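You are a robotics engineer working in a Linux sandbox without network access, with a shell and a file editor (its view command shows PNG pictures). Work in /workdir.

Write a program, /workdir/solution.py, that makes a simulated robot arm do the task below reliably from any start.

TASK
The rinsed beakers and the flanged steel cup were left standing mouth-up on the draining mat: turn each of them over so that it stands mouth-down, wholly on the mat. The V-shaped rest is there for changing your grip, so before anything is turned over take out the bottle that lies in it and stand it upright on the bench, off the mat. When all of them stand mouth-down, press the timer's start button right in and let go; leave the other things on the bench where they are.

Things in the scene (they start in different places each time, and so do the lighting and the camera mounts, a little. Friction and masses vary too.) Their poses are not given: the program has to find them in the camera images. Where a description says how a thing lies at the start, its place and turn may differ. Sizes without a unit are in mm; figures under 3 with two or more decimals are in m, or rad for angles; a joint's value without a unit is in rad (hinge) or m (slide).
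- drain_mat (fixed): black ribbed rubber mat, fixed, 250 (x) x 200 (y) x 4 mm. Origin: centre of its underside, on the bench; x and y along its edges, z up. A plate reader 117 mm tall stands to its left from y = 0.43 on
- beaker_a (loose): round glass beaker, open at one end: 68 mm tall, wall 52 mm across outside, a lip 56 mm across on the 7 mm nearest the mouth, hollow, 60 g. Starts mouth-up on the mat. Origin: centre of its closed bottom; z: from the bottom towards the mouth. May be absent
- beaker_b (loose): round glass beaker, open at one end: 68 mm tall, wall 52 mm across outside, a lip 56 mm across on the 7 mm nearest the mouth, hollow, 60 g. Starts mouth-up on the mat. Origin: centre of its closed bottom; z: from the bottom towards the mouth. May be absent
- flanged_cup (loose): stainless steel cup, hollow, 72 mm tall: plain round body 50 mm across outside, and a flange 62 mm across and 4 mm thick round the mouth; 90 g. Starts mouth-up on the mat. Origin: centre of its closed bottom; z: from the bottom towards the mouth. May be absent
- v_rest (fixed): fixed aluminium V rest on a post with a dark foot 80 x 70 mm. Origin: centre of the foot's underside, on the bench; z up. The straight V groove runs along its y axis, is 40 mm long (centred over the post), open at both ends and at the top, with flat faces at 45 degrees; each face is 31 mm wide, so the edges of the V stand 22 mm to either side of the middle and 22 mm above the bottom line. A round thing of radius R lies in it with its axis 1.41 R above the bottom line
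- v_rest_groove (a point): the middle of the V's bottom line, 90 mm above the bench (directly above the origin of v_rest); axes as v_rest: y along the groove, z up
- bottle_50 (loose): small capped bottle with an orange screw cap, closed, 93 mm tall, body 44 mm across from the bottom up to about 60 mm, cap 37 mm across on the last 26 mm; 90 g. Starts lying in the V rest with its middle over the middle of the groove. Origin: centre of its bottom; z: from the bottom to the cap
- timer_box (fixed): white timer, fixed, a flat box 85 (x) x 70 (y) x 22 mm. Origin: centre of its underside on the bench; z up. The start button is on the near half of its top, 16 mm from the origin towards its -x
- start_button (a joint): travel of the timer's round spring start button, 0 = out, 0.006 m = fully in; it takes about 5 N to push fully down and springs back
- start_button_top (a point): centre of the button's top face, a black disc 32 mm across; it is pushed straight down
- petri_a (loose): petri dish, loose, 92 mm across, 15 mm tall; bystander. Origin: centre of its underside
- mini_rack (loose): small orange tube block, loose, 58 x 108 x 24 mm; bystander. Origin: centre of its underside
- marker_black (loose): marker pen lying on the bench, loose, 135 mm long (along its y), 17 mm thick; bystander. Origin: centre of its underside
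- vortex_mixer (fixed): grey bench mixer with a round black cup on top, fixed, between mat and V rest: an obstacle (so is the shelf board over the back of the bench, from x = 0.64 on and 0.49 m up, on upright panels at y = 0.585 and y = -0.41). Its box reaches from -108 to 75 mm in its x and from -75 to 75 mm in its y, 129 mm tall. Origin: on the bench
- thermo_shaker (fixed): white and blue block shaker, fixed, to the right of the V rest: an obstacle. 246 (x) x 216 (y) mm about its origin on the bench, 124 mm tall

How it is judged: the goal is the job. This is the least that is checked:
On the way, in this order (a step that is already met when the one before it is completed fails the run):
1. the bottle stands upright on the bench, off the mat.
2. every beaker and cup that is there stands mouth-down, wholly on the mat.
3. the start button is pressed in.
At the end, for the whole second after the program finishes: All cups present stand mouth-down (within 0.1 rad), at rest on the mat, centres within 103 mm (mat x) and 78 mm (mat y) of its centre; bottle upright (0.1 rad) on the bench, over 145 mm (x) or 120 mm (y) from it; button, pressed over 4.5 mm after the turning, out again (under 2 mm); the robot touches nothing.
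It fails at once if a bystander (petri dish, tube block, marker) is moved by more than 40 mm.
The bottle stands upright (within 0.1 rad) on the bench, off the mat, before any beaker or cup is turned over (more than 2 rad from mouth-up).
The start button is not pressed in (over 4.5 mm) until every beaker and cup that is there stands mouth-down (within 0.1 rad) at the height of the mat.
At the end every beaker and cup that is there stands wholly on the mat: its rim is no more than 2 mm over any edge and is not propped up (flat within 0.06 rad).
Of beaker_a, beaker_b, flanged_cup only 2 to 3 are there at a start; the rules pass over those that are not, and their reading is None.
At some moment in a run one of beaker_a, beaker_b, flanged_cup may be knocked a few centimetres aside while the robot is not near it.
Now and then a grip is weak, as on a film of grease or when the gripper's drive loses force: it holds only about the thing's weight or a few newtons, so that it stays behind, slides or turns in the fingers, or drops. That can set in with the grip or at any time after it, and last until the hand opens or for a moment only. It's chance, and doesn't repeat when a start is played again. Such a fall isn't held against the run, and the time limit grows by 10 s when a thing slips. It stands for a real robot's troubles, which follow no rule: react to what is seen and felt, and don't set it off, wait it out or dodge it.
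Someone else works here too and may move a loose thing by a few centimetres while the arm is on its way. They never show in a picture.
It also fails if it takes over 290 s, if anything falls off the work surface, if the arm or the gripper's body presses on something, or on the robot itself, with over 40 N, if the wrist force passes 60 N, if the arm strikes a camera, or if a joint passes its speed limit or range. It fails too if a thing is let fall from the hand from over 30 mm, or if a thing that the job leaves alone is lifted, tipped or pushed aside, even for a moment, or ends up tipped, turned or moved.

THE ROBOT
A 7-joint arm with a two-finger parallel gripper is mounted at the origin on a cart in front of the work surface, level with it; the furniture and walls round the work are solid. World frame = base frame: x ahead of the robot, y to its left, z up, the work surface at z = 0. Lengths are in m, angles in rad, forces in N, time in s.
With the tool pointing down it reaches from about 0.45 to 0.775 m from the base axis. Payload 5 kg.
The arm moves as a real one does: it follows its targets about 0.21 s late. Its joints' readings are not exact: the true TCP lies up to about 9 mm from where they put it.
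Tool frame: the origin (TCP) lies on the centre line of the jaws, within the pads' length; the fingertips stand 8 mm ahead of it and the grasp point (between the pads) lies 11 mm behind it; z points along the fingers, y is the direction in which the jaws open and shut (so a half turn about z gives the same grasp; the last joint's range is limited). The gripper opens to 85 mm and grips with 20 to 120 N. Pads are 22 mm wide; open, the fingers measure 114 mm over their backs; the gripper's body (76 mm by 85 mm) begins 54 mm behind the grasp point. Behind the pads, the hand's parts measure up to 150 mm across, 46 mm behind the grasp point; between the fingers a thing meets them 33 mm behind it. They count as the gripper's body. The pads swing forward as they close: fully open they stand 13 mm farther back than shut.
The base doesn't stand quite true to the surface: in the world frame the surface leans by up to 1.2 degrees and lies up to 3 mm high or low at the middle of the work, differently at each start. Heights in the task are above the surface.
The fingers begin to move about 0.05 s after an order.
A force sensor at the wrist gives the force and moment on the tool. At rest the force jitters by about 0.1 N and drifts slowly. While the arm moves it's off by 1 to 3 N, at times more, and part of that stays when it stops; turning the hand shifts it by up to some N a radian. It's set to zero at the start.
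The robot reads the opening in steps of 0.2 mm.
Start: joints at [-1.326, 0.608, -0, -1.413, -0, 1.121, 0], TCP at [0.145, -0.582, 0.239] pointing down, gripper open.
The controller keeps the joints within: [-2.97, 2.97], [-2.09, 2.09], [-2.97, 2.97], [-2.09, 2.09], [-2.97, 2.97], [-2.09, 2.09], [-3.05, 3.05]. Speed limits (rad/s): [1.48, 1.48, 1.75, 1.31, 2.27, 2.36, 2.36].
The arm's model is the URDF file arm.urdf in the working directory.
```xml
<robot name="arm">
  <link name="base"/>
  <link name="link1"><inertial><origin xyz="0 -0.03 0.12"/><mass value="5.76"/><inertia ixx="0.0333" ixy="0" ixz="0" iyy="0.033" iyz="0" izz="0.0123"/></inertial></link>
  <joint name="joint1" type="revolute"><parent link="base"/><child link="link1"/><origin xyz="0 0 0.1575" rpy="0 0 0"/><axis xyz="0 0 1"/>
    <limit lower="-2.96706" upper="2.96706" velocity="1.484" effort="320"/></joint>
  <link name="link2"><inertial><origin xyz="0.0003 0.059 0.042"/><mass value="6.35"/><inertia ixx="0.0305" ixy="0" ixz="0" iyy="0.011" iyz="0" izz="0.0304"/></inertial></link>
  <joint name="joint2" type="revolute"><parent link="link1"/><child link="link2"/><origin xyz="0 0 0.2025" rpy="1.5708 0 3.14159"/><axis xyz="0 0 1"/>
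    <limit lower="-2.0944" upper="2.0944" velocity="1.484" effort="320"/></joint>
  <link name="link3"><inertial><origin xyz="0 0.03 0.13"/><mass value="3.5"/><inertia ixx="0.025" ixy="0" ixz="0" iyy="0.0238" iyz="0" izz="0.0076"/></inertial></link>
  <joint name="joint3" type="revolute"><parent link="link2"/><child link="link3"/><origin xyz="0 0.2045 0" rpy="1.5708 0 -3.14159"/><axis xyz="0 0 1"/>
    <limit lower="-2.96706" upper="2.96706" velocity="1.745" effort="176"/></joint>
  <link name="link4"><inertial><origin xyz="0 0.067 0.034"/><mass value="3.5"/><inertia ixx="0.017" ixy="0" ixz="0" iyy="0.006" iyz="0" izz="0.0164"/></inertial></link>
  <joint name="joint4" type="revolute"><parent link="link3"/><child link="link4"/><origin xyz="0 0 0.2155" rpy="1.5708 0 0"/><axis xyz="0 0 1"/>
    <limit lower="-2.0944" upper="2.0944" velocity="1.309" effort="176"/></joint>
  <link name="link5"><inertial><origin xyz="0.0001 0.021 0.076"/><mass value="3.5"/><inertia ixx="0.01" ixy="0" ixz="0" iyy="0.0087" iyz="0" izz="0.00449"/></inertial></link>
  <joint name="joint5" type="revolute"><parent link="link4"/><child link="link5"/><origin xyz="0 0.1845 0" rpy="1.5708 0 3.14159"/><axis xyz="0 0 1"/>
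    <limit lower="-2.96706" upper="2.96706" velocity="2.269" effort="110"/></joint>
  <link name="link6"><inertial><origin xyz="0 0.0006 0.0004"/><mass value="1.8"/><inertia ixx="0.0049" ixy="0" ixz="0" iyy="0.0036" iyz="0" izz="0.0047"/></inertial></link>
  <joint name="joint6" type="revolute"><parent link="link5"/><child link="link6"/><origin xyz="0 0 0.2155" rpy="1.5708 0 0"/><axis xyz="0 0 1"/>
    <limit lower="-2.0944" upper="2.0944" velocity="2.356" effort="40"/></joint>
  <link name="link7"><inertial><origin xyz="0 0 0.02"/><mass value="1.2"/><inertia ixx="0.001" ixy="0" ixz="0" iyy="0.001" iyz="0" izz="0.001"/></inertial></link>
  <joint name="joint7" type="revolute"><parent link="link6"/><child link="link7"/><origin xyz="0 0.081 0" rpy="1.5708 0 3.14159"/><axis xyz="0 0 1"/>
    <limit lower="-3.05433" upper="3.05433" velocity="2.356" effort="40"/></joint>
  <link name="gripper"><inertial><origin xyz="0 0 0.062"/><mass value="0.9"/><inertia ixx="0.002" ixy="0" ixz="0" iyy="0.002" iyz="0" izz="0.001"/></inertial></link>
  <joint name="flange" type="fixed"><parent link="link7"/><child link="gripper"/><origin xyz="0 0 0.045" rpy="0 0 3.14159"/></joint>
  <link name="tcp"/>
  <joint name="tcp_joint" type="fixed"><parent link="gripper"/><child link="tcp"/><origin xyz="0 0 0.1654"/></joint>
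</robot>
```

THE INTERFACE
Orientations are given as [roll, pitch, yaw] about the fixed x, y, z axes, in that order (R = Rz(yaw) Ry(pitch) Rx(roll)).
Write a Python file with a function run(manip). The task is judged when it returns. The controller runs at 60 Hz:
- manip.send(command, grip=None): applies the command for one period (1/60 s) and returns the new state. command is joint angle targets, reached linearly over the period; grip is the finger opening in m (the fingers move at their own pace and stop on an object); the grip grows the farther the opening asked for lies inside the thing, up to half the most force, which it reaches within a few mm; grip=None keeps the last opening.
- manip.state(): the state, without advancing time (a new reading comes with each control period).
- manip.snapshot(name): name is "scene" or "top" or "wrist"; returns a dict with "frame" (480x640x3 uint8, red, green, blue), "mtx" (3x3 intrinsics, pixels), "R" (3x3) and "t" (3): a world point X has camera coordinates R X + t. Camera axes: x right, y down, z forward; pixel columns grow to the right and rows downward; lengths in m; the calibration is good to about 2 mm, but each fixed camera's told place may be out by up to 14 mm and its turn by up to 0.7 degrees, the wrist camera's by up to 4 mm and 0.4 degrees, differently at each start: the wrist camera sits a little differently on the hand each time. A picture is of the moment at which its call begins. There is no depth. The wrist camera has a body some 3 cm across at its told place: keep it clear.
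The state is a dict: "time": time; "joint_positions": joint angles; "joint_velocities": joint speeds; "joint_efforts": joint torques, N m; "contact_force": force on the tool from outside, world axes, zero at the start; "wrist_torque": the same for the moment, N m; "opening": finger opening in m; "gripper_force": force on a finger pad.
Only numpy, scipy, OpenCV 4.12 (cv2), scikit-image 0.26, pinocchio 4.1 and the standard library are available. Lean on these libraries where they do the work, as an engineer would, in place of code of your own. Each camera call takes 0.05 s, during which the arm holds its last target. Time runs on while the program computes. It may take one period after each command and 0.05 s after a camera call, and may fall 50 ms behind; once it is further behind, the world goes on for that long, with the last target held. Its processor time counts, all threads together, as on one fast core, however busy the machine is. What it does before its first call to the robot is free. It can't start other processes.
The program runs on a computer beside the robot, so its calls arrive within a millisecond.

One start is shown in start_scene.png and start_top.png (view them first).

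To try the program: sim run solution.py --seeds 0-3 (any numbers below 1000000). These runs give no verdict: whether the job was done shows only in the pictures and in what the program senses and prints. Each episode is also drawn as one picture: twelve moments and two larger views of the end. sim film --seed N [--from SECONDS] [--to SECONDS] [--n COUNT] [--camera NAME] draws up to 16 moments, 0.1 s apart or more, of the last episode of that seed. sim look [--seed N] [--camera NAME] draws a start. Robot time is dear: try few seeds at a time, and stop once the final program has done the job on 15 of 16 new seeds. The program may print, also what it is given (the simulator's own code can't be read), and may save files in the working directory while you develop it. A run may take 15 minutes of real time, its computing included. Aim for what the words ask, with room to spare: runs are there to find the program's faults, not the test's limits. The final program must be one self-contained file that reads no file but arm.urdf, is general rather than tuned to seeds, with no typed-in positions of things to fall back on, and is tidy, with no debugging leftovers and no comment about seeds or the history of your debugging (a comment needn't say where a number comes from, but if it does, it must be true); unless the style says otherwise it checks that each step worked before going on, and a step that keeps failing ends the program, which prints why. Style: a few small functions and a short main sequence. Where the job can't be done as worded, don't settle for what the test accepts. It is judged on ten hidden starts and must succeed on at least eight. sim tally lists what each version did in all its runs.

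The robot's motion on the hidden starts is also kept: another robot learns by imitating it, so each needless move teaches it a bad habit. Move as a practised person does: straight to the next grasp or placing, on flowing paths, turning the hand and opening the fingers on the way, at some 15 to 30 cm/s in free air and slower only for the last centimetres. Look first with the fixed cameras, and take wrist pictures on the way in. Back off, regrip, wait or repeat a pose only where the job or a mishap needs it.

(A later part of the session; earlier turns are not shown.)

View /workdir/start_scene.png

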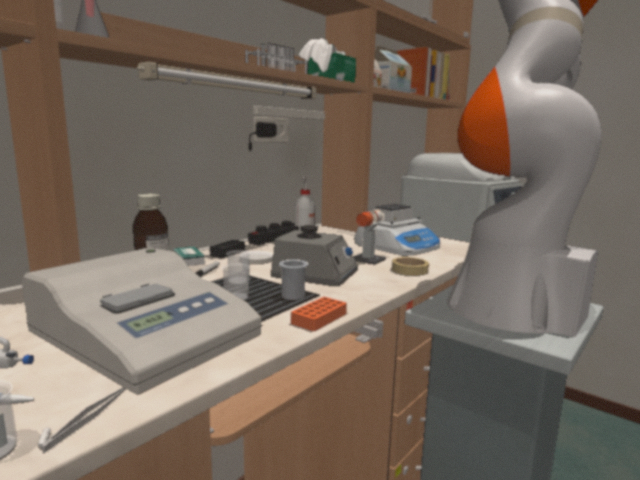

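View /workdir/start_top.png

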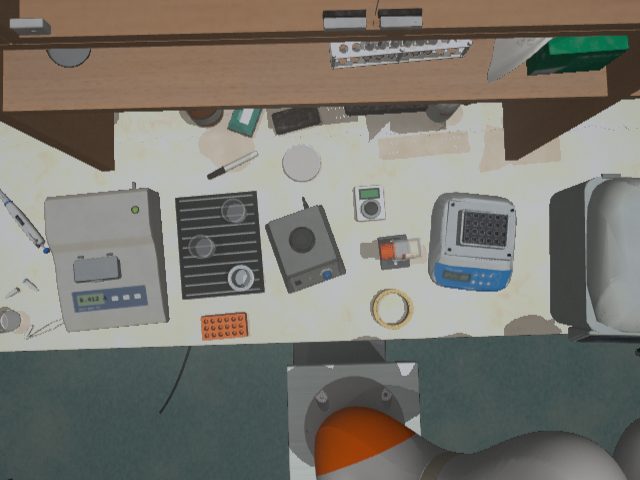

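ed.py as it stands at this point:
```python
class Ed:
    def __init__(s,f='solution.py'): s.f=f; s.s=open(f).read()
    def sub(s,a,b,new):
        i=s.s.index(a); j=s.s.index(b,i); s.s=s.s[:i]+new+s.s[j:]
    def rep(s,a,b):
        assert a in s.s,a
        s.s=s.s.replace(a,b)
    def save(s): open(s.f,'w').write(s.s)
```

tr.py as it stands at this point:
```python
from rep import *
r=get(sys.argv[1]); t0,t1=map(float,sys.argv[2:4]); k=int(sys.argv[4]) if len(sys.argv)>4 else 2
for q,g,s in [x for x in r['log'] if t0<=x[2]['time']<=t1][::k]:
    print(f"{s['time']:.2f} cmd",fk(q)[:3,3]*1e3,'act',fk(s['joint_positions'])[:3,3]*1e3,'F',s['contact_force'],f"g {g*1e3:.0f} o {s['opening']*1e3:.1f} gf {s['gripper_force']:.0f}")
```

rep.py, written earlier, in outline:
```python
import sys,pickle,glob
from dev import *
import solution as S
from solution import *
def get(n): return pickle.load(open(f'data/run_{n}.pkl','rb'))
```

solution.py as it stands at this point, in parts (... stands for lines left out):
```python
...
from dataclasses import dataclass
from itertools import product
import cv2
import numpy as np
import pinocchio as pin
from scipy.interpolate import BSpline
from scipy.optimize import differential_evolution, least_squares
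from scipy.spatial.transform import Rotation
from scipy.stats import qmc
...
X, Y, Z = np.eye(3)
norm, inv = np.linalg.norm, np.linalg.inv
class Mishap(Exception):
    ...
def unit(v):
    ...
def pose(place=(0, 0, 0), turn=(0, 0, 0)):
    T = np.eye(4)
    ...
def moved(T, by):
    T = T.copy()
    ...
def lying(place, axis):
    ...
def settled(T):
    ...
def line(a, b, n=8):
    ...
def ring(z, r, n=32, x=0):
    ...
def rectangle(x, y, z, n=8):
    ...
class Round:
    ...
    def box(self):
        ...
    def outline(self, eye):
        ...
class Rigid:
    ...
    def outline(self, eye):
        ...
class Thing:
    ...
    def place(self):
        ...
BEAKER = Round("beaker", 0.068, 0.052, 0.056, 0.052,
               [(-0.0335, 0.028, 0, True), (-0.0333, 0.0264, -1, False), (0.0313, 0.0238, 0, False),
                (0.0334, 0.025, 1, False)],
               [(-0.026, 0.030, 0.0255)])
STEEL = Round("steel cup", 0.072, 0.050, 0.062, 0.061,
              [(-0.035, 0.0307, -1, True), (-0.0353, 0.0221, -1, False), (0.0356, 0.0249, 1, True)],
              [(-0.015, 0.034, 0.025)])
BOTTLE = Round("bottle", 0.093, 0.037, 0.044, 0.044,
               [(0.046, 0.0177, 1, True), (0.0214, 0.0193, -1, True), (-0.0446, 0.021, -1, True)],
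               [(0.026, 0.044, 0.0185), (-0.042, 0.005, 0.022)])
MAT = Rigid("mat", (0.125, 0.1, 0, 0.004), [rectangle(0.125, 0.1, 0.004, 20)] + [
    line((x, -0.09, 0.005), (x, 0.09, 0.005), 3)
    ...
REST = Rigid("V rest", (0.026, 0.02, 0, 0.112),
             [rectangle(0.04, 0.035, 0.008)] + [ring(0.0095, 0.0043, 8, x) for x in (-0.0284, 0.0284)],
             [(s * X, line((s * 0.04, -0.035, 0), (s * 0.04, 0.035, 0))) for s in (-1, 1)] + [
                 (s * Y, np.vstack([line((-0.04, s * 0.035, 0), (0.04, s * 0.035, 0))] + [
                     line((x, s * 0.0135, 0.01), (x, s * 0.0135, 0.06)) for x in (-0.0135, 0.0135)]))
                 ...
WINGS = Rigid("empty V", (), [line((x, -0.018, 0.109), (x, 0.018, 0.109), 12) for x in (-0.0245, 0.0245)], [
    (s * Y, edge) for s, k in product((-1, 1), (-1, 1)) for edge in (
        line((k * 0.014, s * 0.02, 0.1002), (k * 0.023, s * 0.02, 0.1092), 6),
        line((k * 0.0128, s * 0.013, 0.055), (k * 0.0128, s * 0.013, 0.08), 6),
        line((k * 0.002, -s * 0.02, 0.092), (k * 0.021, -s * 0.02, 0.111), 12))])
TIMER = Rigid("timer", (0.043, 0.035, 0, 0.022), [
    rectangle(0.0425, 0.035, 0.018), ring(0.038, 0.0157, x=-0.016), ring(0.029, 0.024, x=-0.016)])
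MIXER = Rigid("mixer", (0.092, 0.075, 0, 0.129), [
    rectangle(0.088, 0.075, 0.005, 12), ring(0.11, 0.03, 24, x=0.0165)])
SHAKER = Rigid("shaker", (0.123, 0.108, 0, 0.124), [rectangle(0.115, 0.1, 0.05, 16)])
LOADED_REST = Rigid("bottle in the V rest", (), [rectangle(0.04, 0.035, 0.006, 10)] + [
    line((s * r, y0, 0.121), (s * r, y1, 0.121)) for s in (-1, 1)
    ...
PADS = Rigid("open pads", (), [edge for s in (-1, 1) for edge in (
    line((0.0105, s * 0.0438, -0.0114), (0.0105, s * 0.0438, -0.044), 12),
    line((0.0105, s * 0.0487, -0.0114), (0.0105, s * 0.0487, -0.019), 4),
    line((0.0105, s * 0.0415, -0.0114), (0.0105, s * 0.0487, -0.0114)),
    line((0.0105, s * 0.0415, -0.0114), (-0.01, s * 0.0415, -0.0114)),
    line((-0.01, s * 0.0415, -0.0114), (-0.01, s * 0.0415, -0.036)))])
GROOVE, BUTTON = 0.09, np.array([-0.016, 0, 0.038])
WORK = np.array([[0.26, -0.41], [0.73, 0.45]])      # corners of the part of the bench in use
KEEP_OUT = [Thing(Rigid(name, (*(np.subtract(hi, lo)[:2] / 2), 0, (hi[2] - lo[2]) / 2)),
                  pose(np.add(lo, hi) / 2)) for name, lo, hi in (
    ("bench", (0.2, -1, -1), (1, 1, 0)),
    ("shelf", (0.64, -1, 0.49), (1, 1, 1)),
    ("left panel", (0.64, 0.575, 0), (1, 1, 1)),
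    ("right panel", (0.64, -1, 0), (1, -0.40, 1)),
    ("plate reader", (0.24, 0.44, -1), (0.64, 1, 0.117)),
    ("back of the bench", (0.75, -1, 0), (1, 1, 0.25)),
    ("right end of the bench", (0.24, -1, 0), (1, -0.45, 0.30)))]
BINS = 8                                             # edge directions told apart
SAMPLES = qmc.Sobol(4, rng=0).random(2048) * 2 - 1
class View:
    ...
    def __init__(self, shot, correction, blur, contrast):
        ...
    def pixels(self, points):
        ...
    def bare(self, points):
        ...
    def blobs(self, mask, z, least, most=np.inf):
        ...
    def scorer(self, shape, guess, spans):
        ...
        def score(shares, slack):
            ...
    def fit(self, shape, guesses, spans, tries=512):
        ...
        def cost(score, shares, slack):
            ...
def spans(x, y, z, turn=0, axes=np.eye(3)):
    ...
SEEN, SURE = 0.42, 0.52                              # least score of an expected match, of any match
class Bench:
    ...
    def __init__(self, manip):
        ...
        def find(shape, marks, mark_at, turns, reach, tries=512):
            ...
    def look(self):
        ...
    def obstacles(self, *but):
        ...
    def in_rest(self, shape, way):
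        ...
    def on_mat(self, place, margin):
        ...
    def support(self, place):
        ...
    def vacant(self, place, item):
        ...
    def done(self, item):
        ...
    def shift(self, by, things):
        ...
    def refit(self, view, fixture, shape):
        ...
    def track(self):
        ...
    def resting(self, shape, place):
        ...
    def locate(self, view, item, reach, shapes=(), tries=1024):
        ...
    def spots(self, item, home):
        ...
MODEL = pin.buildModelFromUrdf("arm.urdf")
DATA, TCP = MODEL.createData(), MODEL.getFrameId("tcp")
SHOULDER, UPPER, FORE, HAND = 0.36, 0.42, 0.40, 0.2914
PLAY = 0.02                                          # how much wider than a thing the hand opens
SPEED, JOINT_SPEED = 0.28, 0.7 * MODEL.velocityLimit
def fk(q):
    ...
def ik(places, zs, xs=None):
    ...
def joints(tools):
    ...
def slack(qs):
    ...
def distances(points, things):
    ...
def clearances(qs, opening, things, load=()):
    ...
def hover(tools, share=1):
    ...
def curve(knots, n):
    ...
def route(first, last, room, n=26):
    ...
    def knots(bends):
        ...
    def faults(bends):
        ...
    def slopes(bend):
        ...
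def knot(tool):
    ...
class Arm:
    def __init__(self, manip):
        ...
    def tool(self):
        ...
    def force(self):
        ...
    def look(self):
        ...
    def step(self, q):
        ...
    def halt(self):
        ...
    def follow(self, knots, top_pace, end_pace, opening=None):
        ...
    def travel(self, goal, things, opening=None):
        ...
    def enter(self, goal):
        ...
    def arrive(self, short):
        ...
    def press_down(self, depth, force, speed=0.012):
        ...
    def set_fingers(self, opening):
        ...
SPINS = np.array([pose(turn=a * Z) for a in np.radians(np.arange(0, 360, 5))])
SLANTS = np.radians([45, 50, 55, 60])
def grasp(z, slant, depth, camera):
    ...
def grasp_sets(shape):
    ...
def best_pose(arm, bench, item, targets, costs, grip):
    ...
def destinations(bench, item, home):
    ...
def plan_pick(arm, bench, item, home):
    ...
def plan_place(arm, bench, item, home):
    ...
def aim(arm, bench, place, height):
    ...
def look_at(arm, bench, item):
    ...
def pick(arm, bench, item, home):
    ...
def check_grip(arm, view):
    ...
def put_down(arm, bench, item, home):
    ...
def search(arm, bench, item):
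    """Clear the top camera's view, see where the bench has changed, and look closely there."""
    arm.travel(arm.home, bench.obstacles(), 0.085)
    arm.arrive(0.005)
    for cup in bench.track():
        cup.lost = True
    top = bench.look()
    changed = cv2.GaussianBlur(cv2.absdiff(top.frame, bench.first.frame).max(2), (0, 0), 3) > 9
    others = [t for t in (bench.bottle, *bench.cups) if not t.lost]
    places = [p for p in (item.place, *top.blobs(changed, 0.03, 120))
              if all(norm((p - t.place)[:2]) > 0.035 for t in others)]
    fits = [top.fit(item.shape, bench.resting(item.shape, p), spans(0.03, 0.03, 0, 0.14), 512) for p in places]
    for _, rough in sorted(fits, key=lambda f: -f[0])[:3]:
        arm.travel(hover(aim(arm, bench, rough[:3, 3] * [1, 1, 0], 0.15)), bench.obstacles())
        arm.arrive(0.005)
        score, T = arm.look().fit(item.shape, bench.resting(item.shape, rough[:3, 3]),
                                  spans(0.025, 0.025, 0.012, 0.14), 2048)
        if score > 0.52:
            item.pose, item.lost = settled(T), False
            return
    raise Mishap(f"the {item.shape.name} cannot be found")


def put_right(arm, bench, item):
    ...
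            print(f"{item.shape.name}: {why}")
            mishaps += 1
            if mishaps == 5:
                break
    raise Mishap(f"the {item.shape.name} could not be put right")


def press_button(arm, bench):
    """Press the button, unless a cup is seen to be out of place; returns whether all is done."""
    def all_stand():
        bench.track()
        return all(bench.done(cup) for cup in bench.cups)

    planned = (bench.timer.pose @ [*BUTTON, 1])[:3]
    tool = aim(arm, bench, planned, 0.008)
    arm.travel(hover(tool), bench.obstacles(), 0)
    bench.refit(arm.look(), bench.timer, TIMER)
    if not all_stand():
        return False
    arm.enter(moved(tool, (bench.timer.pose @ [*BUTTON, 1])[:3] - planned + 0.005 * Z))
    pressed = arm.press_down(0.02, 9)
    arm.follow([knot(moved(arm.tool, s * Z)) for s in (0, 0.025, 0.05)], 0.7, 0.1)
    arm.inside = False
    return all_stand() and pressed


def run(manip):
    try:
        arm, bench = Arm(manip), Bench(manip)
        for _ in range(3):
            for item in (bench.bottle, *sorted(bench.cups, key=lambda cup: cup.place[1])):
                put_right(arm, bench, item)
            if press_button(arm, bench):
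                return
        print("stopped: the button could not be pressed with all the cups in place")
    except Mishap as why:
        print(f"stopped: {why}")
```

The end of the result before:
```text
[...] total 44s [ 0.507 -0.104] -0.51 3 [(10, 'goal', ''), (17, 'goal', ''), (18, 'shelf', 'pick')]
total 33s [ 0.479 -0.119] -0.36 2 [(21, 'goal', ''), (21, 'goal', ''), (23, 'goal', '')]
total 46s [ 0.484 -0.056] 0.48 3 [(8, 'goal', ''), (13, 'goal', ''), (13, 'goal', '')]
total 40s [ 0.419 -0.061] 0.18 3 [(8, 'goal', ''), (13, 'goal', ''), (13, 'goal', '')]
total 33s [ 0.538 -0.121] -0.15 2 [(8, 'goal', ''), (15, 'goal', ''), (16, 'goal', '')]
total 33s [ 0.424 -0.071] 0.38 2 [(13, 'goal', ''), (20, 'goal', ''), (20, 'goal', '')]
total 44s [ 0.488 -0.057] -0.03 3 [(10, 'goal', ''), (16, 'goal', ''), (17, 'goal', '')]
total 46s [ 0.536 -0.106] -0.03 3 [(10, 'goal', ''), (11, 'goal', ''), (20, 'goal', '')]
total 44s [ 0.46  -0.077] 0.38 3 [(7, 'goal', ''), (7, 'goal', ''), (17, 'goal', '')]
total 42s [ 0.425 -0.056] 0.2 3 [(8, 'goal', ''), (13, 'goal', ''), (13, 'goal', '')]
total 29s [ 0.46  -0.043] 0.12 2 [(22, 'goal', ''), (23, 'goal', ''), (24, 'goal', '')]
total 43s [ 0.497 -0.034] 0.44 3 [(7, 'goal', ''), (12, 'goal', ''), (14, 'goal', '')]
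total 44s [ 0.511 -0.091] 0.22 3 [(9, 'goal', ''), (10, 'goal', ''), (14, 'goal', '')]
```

```bash
cd /workdir && cat > e1.py <<'EOF'
from ed import Ed
e=Ed()
e.rep('''    others = [t for t in (bench.bottle, *bench.cups) if not t.lost]
    places = [p for p in (item.place, *top.blobs(changed, 0.03, 120))
              if all(norm((p - t.place)[:2]) > 0.035 for t in others)]
''','''    places = [p for p in (item.place, *top.blobs(changed, 0.03, 120)) if bench.vacant(p, item)]
''')
e.rep('if score > 0.52:\n            item.pose','if score > SURE:\n            item.pose')
e.s=e.s[:e.s.index('def press_button')]+'''def press_button(arm, bench):
    """Press the button, provided that all the cups are seen to be in place."""
    def check_cups():
        bench.track()
        if not all(bench.done(cup) for cup in bench.cups):
            raise Mishap("a cup is out of place")

    planned = (bench.timer.pose @ [*BUTTON, 1])[:3]
    tool = aim(arm, bench, planned, 0.008)
    arm.travel(hover(tool), bench.obstacles(), 0)
    bench.refit(arm.look(), bench.timer, TIMER)
    check_cups()
    arm.enter(moved(tool, (bench.timer.pose @ [*BUTTON, 1])[:3] - planned + 0.005 * Z))
    pressed = arm.press_down(0.022, 9)
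    arm.follow([knot(moved(arm.tool, s * Z)) for s in (0, 0.025, 0.05)], 0.7, 0.1)
    arm.inside = False
    if not pressed:
        raise Mishap("it was not felt to reach its stop")
    check_cups()


def job(arm, bench):
    for _ in range(3):
        for item in (bench.bottle, *sorted(bench.cups, key=lambda cup: cup.place[1])):
            put_right(arm, bench, item)
        try:
            return press_button(arm, bench)
        except Mishap as why:
            print(f"button: {why}")
    raise Mishap("the button could not be pressed with all the cups in place")


def run(manip):
    try:
        job(Arm(manip), Bench(manip))
        print("done")
    except Mishap as why:
        print(f"stopped: {why}")
'''
e.save()
EOF
python e1.py && time sim run devrun.py --seeds 100-103
```

```text
seed 100: ran (47.39 s, 0.74 s of it while the program computed)
  peaks (forces smoothed over 0.04 s; joint_speed as a share of its limit): {'wrist_N': 44.79, 'joint_speed': 0.7}; upsets: ['flanged_cup knocked at 8.4 s']
  printed:
    done
    saved 6607
seed 101: stopped at 39.77 s: the force at the wrist passed 60 N (39.77 s, 0.55 s of it while the program computed)
  peaks (forces smoothed over 0.04 s; joint_speed as a share of its limit): {'wrist_N': 62.07, 'joint_speed': 0.7}
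  printed:
    /workdir/solution.py", line 575, in travel
        self.follow(way, 1, 0.35, opening)
        ~~~~~~~~~~~^^^^^^^^^^^^^^^^^^^^^^^
      File "/workdir/solution.py", line 553, in follow
        self.step(np.array([np.interp(t, times, q) for q in qs.T]))
        ~~~~~~~~~^^^^^^^^^^^^^^^^^^^^^^^^^^^^^^^^^^^^^^^^^^^^^^^^^^
      File "/workdir/solution.py", line 537, in step
        self.q, self.state = q, self.manip.send(q, self.opening)
                                ~~~~~~~~~~~~~~~^^^^^^^^^^^^^^^^^
      File "/workdir/devrun.py", line 8, in send
        st=s.m.send(q,g); s.log.append((q,g,st)); s.t=st['time']; return st
    Over: ended
    
    saved 7744
seed 102: ran (65.47 s, 1.17 s of it while the program computed)
  peaks (forces smoothed over 0.04 s; joint_speed as a share of its limit): {'wrist_N': 26.38, 'joint_speed': 0.7}; upsets: ['beaker_b knocked at 11.2 s']
  printed:
    bottle: it has shifted in the fingers
    done
    saved 5675
seed 103: ran (50.0 s, 0.67 s of it while the program computed)
  peaks (forces smoothed over 0.04 s; joint_speed as a share of its limit): {'wrist_N': 39.56, 'joint_speed': 0.7}; upsets: ['flanged_cup knocked at 45.3 s']
  printed:
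    steel cup: the fingers did not close on the steel cup
    done
    saved 3226
seed 100 drawn, picture: /workdir/pics/film_38_100.png
seed 101 drawn, picture: /workdir/pics/film_38_101.png
seed 102 drawn, picture: /workdir/pics/film_38_102.png
seed 103 drawn, picture: /workdir/pics/film_38_103.png
4 run

real	2m56.957s
user	0m0.056s
sys	0m0.007s
```

```bash
cd /workdir && python rep.py 7744
```

View /workdir/pics/film_38_101.png

```text
  3.46    #2 wrist V rest 0.51 d [ 0.5 -7.   4.6] rot [0.  0.  0.9] at [539.1 -96.8   4.6]
  3.46    #2 wrist bottle 0.67 d [-0.1  6.7  2.2] rot [ 0. -0.  0.] at [539.1 -90.1 127.9]
  4.74 pick out 
  7.14 check_grip out 0.0009190455918506374
  7.14    #3 wrist bottle 0.63 d [ 0.3 -1.3 -0.8] rot [-0.4 -0.1  0. ] at [441.4 -69.3 129.1]
  9.14 press_down out True
  9.44 put_down out 
  9.44    #4 wrist bottle 0.68 d [-2.   0.8 -1.4] rot [ 0. -0.  0.] at [ 438.6 -116.2   49.7]
 11.56    #6 top steel cup 0.75 d [0. 0. 0.] rot [0. 0. 0.] at [388.3 259.8  44.6]
 11.56    #6 top beaker 0.62 d [-0.2  0.   0. ] rot [0. 0. 0.] at [471.2 335.   44.6]
 11.56    #5 wrist beaker 0.53 d [  0.5  11.7 -10.9] rot [0. 0. 0.] at [388.7 271.5  33.7]
 11.56    #5 wrist steel cup 0.73 d [ 1.  12.2 -7.5] rot [0. 0. 0.] at [389.3 272.1  37.1]
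 13.01 pick out 
 15.69 check_grip out 0.002215987007230474
 15.69    #7 wrist steel cup 0.63 d [ 0.3 -0.3 -1.7] rot [-0.9  0.2  0. ] at [ 521.8 -112.7  226.8]
 15.69    #7 wrist empty V 0.67 d [-0.8  2.3 -1.1] rot [ 0. -0.  0.] at [538.3 -94.6   3.5]
 16.82 press_down out True
 17.09 put_down out 
 17.09    #8 wrist steel cup 0.64 d [-2.7 -0.6  1.1] rot [0. 0. 0.] at [535.7 -95.2 137.7]
 17.09    #9 top beaker 0.62 d [0.2 0.  0. ] rot [0. 0. 0.] at [472.3 347.3  37.1]
 18.98    #10 wrist steel cup 0.73 d [-2.5 -1.3 -0.1] rot [ 0. -0.  0.] at [535.8 -95.9 136.5]
 20.05    #11 wrist steel cup 0.78 d [-2.  -1.2  0.6] rot [ 0. -0.  0.] at [536.4 -95.7 137.2]
 21.37 pick out 
 24.15 check_grip out 0.0007976216563357074
 24.15    #12 wrist steel cup 0.61 d [-2.2  1.8  1.6] rot [ 0.8  1.2 -0.1] at [351.5 282.5 114.6]
 25.73 press_down out True
 26.00 put_down out 
 26.00    #13 wrist steel cup 0.63 d [-3.4  2.3 -0.4] rot [ 0. -0.  0.] at [393.3 266.5  36.7]
 29.82    #15 top steel cup 0.52 d [1.1 8.9 0. ] rot [ 0. -0.  0.] at [397.8 273.1  37.1]
 29.82    #15 top beaker 0.63 d [0.3 0.  0. ] rot [0. 0. 0.] at [472.7 347.3  37.1]
 29.82    #14 wrist beaker 0.63 d [ 6.4 -7.3  0.7] rot [0. 0. 0.] at [479.1 339.9  37.8]
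 29.82    #14 wrist steel cup 0.47 d [ 3.9 -5.2 -7.1] rot [0. 0. 0.] at [476.6 342.1  29.9]
 31.20 pick out 
 33.95 check_grip out 0.0024997146121037103
 33.95    #16 wrist beaker 0.58 d [ 1.2  2.1 -1.8] rot [ 1.4 -0.1  0.1] at [ 528.3 -112.8  205.9]
 33.95    #16 wrist empty V 0.66 d [-0.7 -0.3 -0.9] rot [ 0. -0.  0.] at [537.6 -94.8   2.6]
 35.18 press_down out True
 35.48 put_down out 
 35.48    #17 wrist beaker 0.61 d [-0.9  1.8  0.3] rot [-0.  0.  0.] at [536.7 -93.  129.7]
 35.48    #18 top steel cup 0.76 d [-4.2  3.   0. ] rot [ 0. -0.  0.] at [398.9 259.8  37.8]
 37.52    #19 wrist beaker 0.57 d [0.  3.3 1.8] rot [ 0. -0.  0.] at [537.6 -91.5 131.2]
 39.57 pick out 
peaks [(np.float64(9.19), [-3.0, 4.0, 26.0]), (np.float64(12.96), [-9.0, 1.0, 12.0]), (np.float64(16.88), [-9.0, -2.0, 20.0]), (np.float64(25.78), [-10.0, 2.0, 19.0]), (np.float64(31.17), [4.0, -7.0, 24.0]), (np.float64(35.23), [-5.0, -0.0, 12.0]), (np.float64(39.52), [66.0, -2.0, -13.0])]
```

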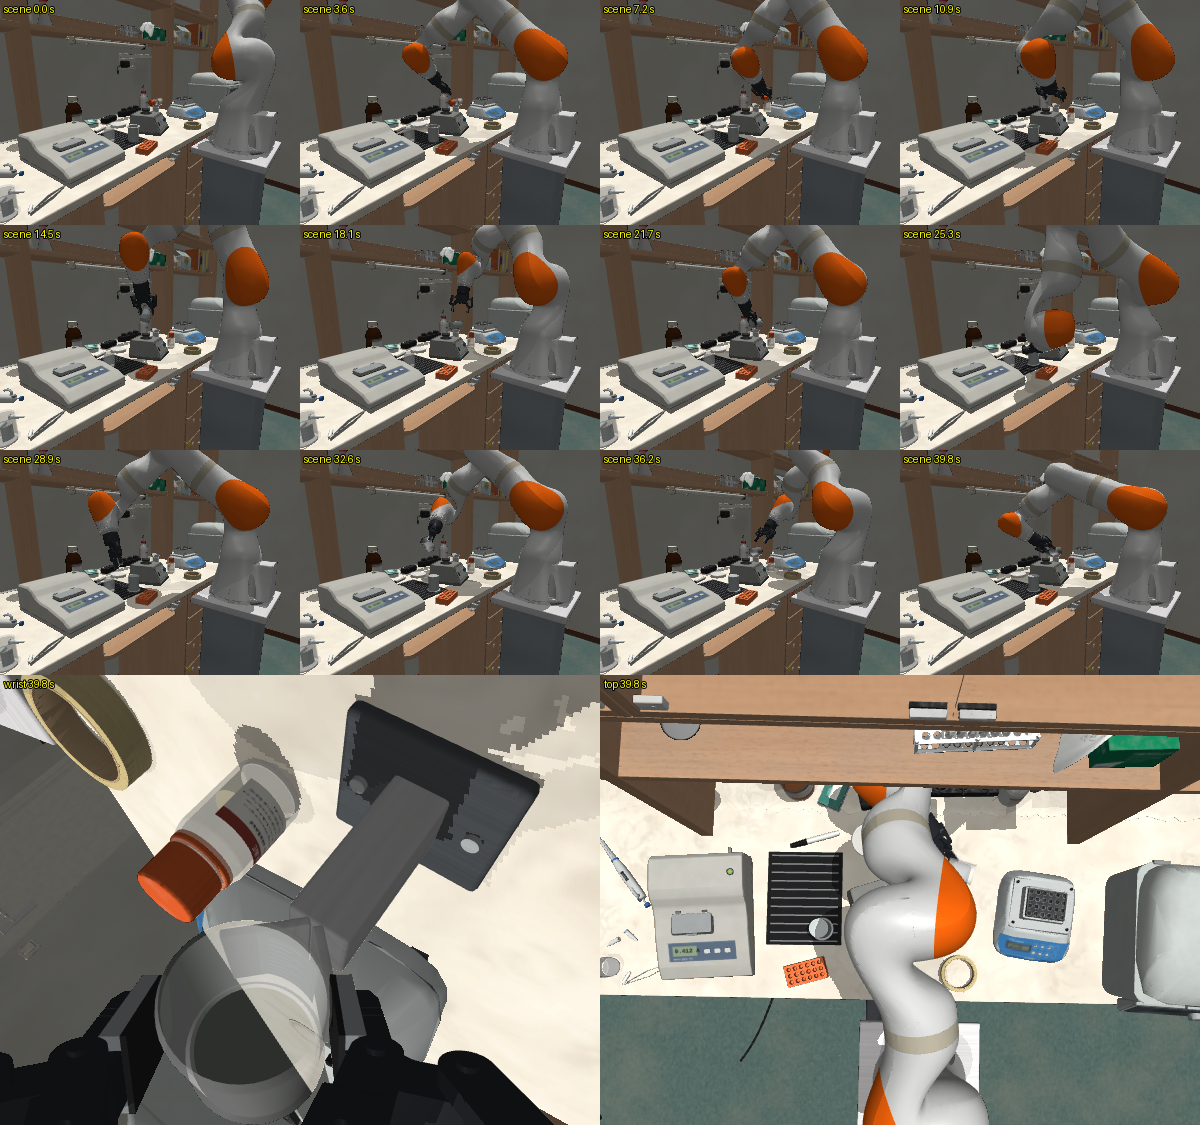

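```bash
cd /workdir && python tr.py 7744 39.3 39.8 1 | cut -c1-150; cat > grips.py <<'EOF'
from rep import *
for n in sys.argv[1:]:
    r=get(n); t=np.array([s['time'] for q,g,s in r['log']]); F=np.array([s['contact_force'] for q,g,s in r['log']])
    W=[f for f in r['fits'] if f['shape'] in('empty V',)]
    V=W[0]['T']; print(n,'V',V[:3,3]*1e3,np.degrees(np.arctan2(V[1,0],V[0,0])).round())
    for te,name,k,x in r['ev']:
        if name in('pick','press_down') and k!='in':
            i=np.argmin(abs(t-te)); q=r['log'][i][2]['joint_positions']; T=fk(q); L=inv(V)@T
            near=norm(L[:2,3])<.05 and L[2,3]>.09
            j=slice(max(i-25,0),i+20); f=F[j][norm(F[j],axis=1).argmax()]
            print(f"  {te:5.1f} {name:10s}", 'V' if near else ' ', (L if near else T)[:3,3]*1e3,'z',(L if near else T)[:3,2]*10,f'roll {np.degrees(np.arcsin(T[2,1])):.0f} slack {slack(np.array(q)):.2f}','q',np.array(q),'F',f)
EOF
python grips.py 7744 6607 5675 3226
```

```text
39.30 cmd [540.4 -73.1 128.4] act [540.3 -73.2 128.2] F [ 0.7 -3.3  0.7] g 76 o 75.9 gf 0
39.32 cmd [540.4 -73.1 128.4] act [540.2 -73.4 128. ] F [ 0.6 -3.2  0.5] g 34 o 75.9 gf 0
39.33 cmd [540.4 -73.1 128.4] act [540.1 -73.4 127.8] F [ 0.8 -3.1  0.6] g 34 o 75.9 gf 0
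39.35 cmd [540.4 -73.1 128.4] act [540.1 -73.5 127.7] F [ 0.6 -3.3  0.4] g 34 o 75.9 gf 0
39.37 cmd [540.4 -73.1 128.4] act [540.  -73.5 127.7] F [ 0.6 -3.4  0.6] g 34 o 74.6 gf 0
39.38 cmd [540.4 -73.1 128.4] act [540.  -73.5 127.7] F [ 0.6 -3.1  0.8] g 34 o 72.5 gf 0
39.40 cmd [540.4 -73.1 128.4] act [540.  -73.5 127.7] F [ 0.5 -3.2  0.9] g 34 o 70.2 gf 0
39.42 cmd [540.4 -73.1 128.4] act [540.1 -73.5 127.8] F [ 0.6 -3.1  1. ] g 34 o 68.0 gf 0
39.43 cmd [540.4 -73.1 128.4] act [540.1 -73.4 127.8] F [ 0.6 -3.   1. ] g 34 o 65.6 gf 0
39.45 cmd [540.4 -73.1 128.4] act [540.1 -73.4 127.8] F [ 0.8 -3.   1.2] g 34 o 63.1 gf 0
39.47 cmd [540.4 -73.1 128.4] act [540.2 -73.4 127.9] F [20.8 -0.5 -2.2] g 34 o 60.9 gf 9
39.48 cmd [540.4 -73.1 128.4] act [540.8 -73.3 127.7] F [40.6  0.4 -4.7] g 34 o 58.5 gf 17
39.50 cmd [540.4 -73.1 128.4] act [541.6 -73.2 127.4] F [53.7 -0.4 -8.8] g 34 o 56.1 gf 24
39.52 cmd [540.4 -73.1 128.4] act [542.4 -73.1 127.2] F [ 65.8  -2.1 -13.5] g 34 o 53.5 gf 30
39.53 cmd [540.4 -73.1 128.4] act [543.  -73.1 127.1] F [48.1  3.5 -5.4] g 34 o 51.9 gf 58
39.55 cmd [540.4 -73.1 128.4] act [543.1 -72.9 127.3] F [48.2  2.6 -7.1] g 34 o 51.7 gf 58
39.57 cmd [540.4 -73.1 128.4] act [543.1 -72.9 127.3] F [49.4  1.5 -8.6] g 34 o 51.7 gf 58
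39.58 cmd [540.9 -72.6 129.3] act [543.1 -72.9 127.3] F [49.2  1.6 -8.6] g 34 o 51.6 gf 58
39.60 cmd [541.3 -72.1 130.1] act [543.1 -72.8 127.4] F [49.   1.5 -8.7] g 34 o 51.6 gf 58
39.62 cmd [541.9 -71.6 131.2] act [543.1 -72.8 127.4] F [48.9  1.3 -9.1] g 34 o 51.6 gf 58
39.63 cmd [542.5 -70.9 132.3] act [543.1 -72.8 127.4] F [ 48.3   0.4 -10.5] g 34 o 51.6 gf 58
39.65 cmd [543.3 -70.2 133.6] act [543.1 -72.8 127.5] F [ 47.2  -0.9 -13. ] g 34 o 51.6 gf 59
39.67 cmd [544.  -69.4 135. ] act [543.2 -72.7 127.6] F [ 45.6  -2.9 -16.7] g 34 o 51.4 gf 60
39.68 cmd [544.9 -68.6 136.5] act [543.2 -72.6 127.7] F [ 43.3  -5.7 -21.6] g 34 o 51.4 gf 61
39.70 cmd [545.8 -67.7 138.1] act [543.3 -72.5 127.9] F [ 40.6  -9.4 -27.9] g 34 o 51.2 gf 62
39.72 cmd [546.7 -66.7 139.9] act [543.4 -72.4 128.1] F [ 36.8 -13.7 -35.2] g 34 o 51.0 gf 63
39.73 cmd [547.8 -65.7 141.7] act [543.6 -72.3 128.4] F [ 32.4 -19.  -44. ] g 34 o 50.9 gf 65
39.75 cmd [548.9 -64.5 143.7] act [543.8 -72.1 128.6] F [ 27.9 -24.7 -54.2] g 34 o 50.5 gf 67
7744 V [538.3 -94.6   3.5] -15.0
    4.7 pick       V [  0.2  35.3 120.9] z [ 1.2 -7.1 -7. ] roll 10 slack 0.55 q [ 0.3  0.9 -0.  -1.5 -0.8  1.2 -0.5] F [ 0.7 -4.4 -1. ]
    9.1 press_down   [ 440.9 -120.6   81. ] z [ 0.6 -7.  -7.1] roll -0 slack 0.08 q [ 0.2  0.8 -0.  -2.  -1.1  0.9  2.7] F [-2.8  4.3 25.7]
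   13.0 pick         [391.6 270.6  36.5] z [ 7.1 -4.1 -5.7] roll -0 slack 0.14 q [ 1.1  1.  -0.  -2.  -1.3  1.   2.9] F [-8.6  1.3 11.7]
   16.8 press_down V [ -0.1   0.6 135.4] z [-0.   5.7 -8.2] roll 0 slack 0.45 q [-0.5  0.7  0.  -1.6  0.7  1.   0.9] F [-8.9 -1.9 20.1]
   21.4 pick       V [ -0.7  19.8 129.3] z [ 1.5 -5.  -8.5] roll 10 slack 0.40 q [ 0.1  0.7  0.  -1.7 -0.7  0.9 -0.6] F [ 3.1 -0.9  9.7]
   25.7 press_down   [400.5 262.1  57.6] z [ 7.5 -4.3 -5. ] roll 0 slack 0.13 q [ 1.1  1.   0.  -2.  -1.4  1.1  2.9] F [-10.3   1.7  19. ]
   31.2 pick         [477.7 341.6  38.7] z [-5.   5.  -7.1] roll 0 slack 0.60 q [ 0.3  1.1 -0.  -1.3  0.7  1.3 -2.5] F [ 4.4 -6.9 23.6]
   35.2 press_down V [ -0.7  -1.3 126.9] z [-0.   7.1 -7.1] roll 0 slack 0.48 q [-0.5  0.8  0.  -1.6  0.8  1.1  0.7] F [-5.1 -0.1 11.9]
   39.6 pick       V [ -1.1  22.2 123.8] z [-4.  -7.1 -5.9] roll -34 slack 0.33 q [ 0.1  1.2  0.  -1.  -0.5  1.8 -1.3] F [ 65.8  -2.1 -13.5]
6607 V [445.2 -59.3   1. ] 1.0
    4.5 pick       V [  2.3  32.9 118.7] z [-0.7 -5.7 -8.2] roll -5 slack 0.22 q [ 0.3  0.7  0.  -1.9 -0.7  1.  -0.8] F [-7.5  6.1  5.6]
    9.2 press_down   [ 671.  -141.3   78.4] z [ 5.8 -5.8 -5.7] roll 0 slack 0.31 q [ 0.1  0.9  0.  -1.8 -2.   0.7  2.7] F [-2.   3.1 14.1]
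   13.2 pick         [555.9 255.   36.7] z [ 1.2 -7.  -7.1] roll -0 slack 0.62 q [ 0.7  1.2  0.  -1.1 -0.7  1.4  2.4] F [-4.9 10.5 30.8]
   17.0 press_down V [ -0.1   1.2 128.3] z [-0.   7.1 -7.1] roll 0 slack 0.33 q [-0.5  0.8  0.  -1.8  0.7  1.2  0.6] F [-3.5 -5.1 18.3]
   20.8 pick       V [  1.9  20.1 124.2] z [-0.  -7.1 -7.1] roll 0 slack 0.19 q [ 0.4  0.7  0.  -1.9 -0.9  1.1 -0.6] F [-8.5  9.5 14.7]
   25.0 press_down   [555.8 261.1  54.1] z [ 5.4 -4.5 -7.1] roll -0 slack 0.48 q [ 0.8  1.  -0.  -1.6 -1.1  0.9  2.4] F [ 2.6 -0.2 15.7]
   30.3 pick         [506.7 364.9  36.9] z [ 2.4  6.7 -7.1] roll 0 slack 0.21 q [ 0.4  0.9 -0.  -1.9  1.9  0.6 -2.7] F [-13.1 -15.9  37.5]
   34.4 press_down V [ -0.2   0.1 133. ] z [ 0.   7.1 -7.1] roll -0 slack 0.33 q [-0.5  0.8 -0.  -1.8  0.7  1.2  0.6] F [ 4.2 -1.5 11.1]
   38.2 pick       V [  2.8  16.7 130.5] z [-0.  -7.1 -7.1] roll 0 slack 0.19 q [ 0.4  0.7  0.  -1.9 -0.9  1.1 -0.6] F [-9.1 15.4 20.7]
   41.9 press_down   [497.2 363.7  57.8] z [-0.   7.1 -7.1] roll -0 slack 0.36 q [ 0.3  0.9  0.  -1.7  1.4  0.8 -2.4] F [-3.5 -3.1 19.6]
   45.4 press_down   [548.  -49.6  46.5] z [ -0.   0. -10.] roll -0 slack 0.43 q [-0.1  0.8 -0.  -1.7 -0.   0.7 -2.6] F [-12.9   2.3  52. ]
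5675 V [ 442.3 -125.9   -2. ] -2.0
    4.6 pick       V [  2.1  34.8 120.2] z [-0.  -6.4 -7.7] roll 0 slack 0.16 q [ 0.2  0.7 -0.  -1.9 -0.9  0.9 -0.6] F [-3.8  3.   5.1]
    9.7 press_down   [ 667.2 -184.9   79.3] z [ 4.8 -3.3 -8.1] roll 0 slack 0.06 q [-0.2  0.8 -0.  -1.7 -1.4  0.3  1.8] F [-4.4  1.8 20.7]
   13.9 pick         [543.4 255.7  43.1] z [ 1.2 -7.  -7.1] roll -0 slack 0.60 q [ 0.7  1.2  0.  -1.1 -0.7  1.4  2.5] F [-4.8  4.2 17.7]
   18.6 press_down V [ -0.3  -0.7 117.6] z [-0.   7.1 -7.1] roll 0 slack 0.42 q [-0.7  0.8 -0.  -1.7  0.7  1.2  0.5] F [-10.7  -7.3  29.5]
   22.5 pick       V [  1.1  16.9 121.4] z [ 0.  -6.4 -7.7] roll 0 slack 0.14 q [ 0.2  0.7  0.  -2.  -0.9  0.9 -0.6] F [-2.9  8.5 15.9]
   26.8 press_down   [537.5 261.5  57.5] z [ 6.3 -4.4 -6.4] roll 0 slack 0.39 q [ 0.8  1.  -0.  -1.7 -1.3  0.9  2.5] F [ 0.8 -1.3 11.5]
   29.8 pick         [374.5 265.7  41.6] z [ 7.5 -4.3 -5. ] roll -0 slack 0.10 q [ 1.2  1.  -0.  -2.  -1.3  1.1  3. ] F [-12.    2.3  19.8]
   33.8 press_down V [  0.4   1.2 133.3] z [-0.   5.  -8.7] roll -0 slack 0.31 q [-0.6  0.7  0.  -1.8  0.5  1.   0.7] F [-4.  -4.4 24.4]
   37.6 pick       V [ -0.1  19.3 129.2] z [ 0.  -6.4 -7.7] roll 0 slack 0.14 q [ 0.2  0.6  0.  -2.  -0.9  0.9 -0.7] F [ 1.1  6.4 15.2]
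   41.9 press_down   [375.2 266.7  61.3] z [ 4.9 -5.9 -6.4] roll -0 slack 0.29 q [ 1.1  0.9 -0.  -1.8 -0.9  1.1  2.7] F [ 0.8 -2.  14.6]
   47.3 pick         [489.4 374.9  41.8] z [ 1.8  6.8 -7.1] roll 0 slack 0.21 q [ 0.4  0.9 -0.  -1.9  1.8  0.6 -2.6] F [ -5.7 -12.   29.3]
   51.6 press_down V [ -0.3  -1.2 124.5] z [-0.   7.1 -7.1] roll 0 slack 0.41 q [-0.7  0.8  0.  -1.7  0.7  1.2  0.5] F [-5.5 -5.5 20.4]
   55.5 pick       V [  1.1  16.2 122.6] z [ 0.  -7.1 -7.1] roll 0 slack 0.15 q [ 0.2  0.7  0.  -1.9 -1.   1.  -0.6] F [ 8.5  8.8 18.2]
   59.4 press_down   [477.1 366.7  56.2] z [-0.   7.1 -7.1] roll -0 slack 0.30 q [ 0.3  0.9  0.  -1.8  1.4  0.7 -2.5] F [-4.2 -6.9 21.7]
   63.3 press_down   [574.7  -2.4  46.7] z [ 0.8  1.8 -9.8] roll 0 slack 0.42 q [-0.1  0.8 -0.  -1.7  0.3  0.6 -1.5] F [-6.4 -3.  24.9]
3226 V [421.8 -61.   -1.3] -0.0
    4.8 pick       V [  1.8  34.5 120. ] z [-0.  -5.  -8.7] roll 0 slack 0.09 q [ 0.3  0.6  0.  -2.  -0.7  0.8 -0.7] F [-8.4  4.4  5.7]
    8.9 press_down   [665.  155.8  83.2] z [ 6.1 -6.1 -5. ] roll 0 slack 0.60 q [ 0.6  1.1  0.  -1.5 -1.4  1.   2.5] F [-3.7  2.4 13.6]
   12.5 pick         [388.1 249.6  36.3] z [ 6.7 -4.7 -5.7] roll -0 slack 0.14 q [ 1.1  1.   0.  -2.  -1.3  1.   2.9] F [-8.9  2.7 23.6]
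   16.4 press_down V [ -0.1  -1.2 123.9] z [-0.   5.7 -8.2] roll 0 slack 0.20 q [-0.5  0.7 -0.  -1.9  0.6  1.   0.6] F [-6.  -5.3 21.6]
   20.1 pick       V [  0.9  15.9 123.5] z [-0.  -6.4 -7.7] roll 0 slack 0.11 q [ 0.3  0.6  0.  -2.  -0.8  1.  -0.6] F [-8.2 10.5 16.7]
   24.1 press_down   [387.2 258.8  54.2] z [ 5.4 -5.4 -6.4] roll -0 slack 0.23 q [ 1.1  0.9  0.  -1.9 -1.   1.   2.7] F [-11.5   5.2  27.7]
   29.5 pick         [456.8 358.5  35.3] z [-4.5  5.4 -7.1] roll 0 slack 0.60 q [ 0.3  1.1 -0.  -1.4  0.8  1.2 -2.5] F [  7.9 -13.7  31.7]
   33.4 press_down V [ -0.7   1.  133.2] z [-0.   7.1 -7.1] roll -0 slack 0.26 q [-0.6  0.7 -0.  -1.8  0.7  1.2  0.5] F [-5.5 -3.2 13.5]
   37.7 pick       V [ -3.7  18.1 132.2] z [-5.4 -7.1 -4.6] roll -50 slack 0.45 q [ 0.3  1.  -0.  -1.5 -0.6  1.6 -1.4] F [44.2 37.1 -0.5]
   40.2 pick       V [ -0.3  17.3 130.3] z [-0.  -7.1 -7.1] roll 0 slack 0.13 q [ 0.4  0.7  0.  -2.  -0.9  1.  -0.5] F [-9.  15.8 22.9]
   43.8 press_down   [460.  362.4  57.4] z [-1.2  7.  -7.1] roll -0 slack 0.36 q [ 0.3  0.9  0.  -1.7  1.2  0.8 -2.5] F [-5.1 -2.5 18.1]
   48.0 press_down   [571.4 -87.9  47.6] z [ 1.8  0.8 -9.8] roll 0 slack 0.28 q [-0.2  0.8  0.  -1.7  0.3  0.5 -0.9] F [-9.3  0.3 26.9]
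```

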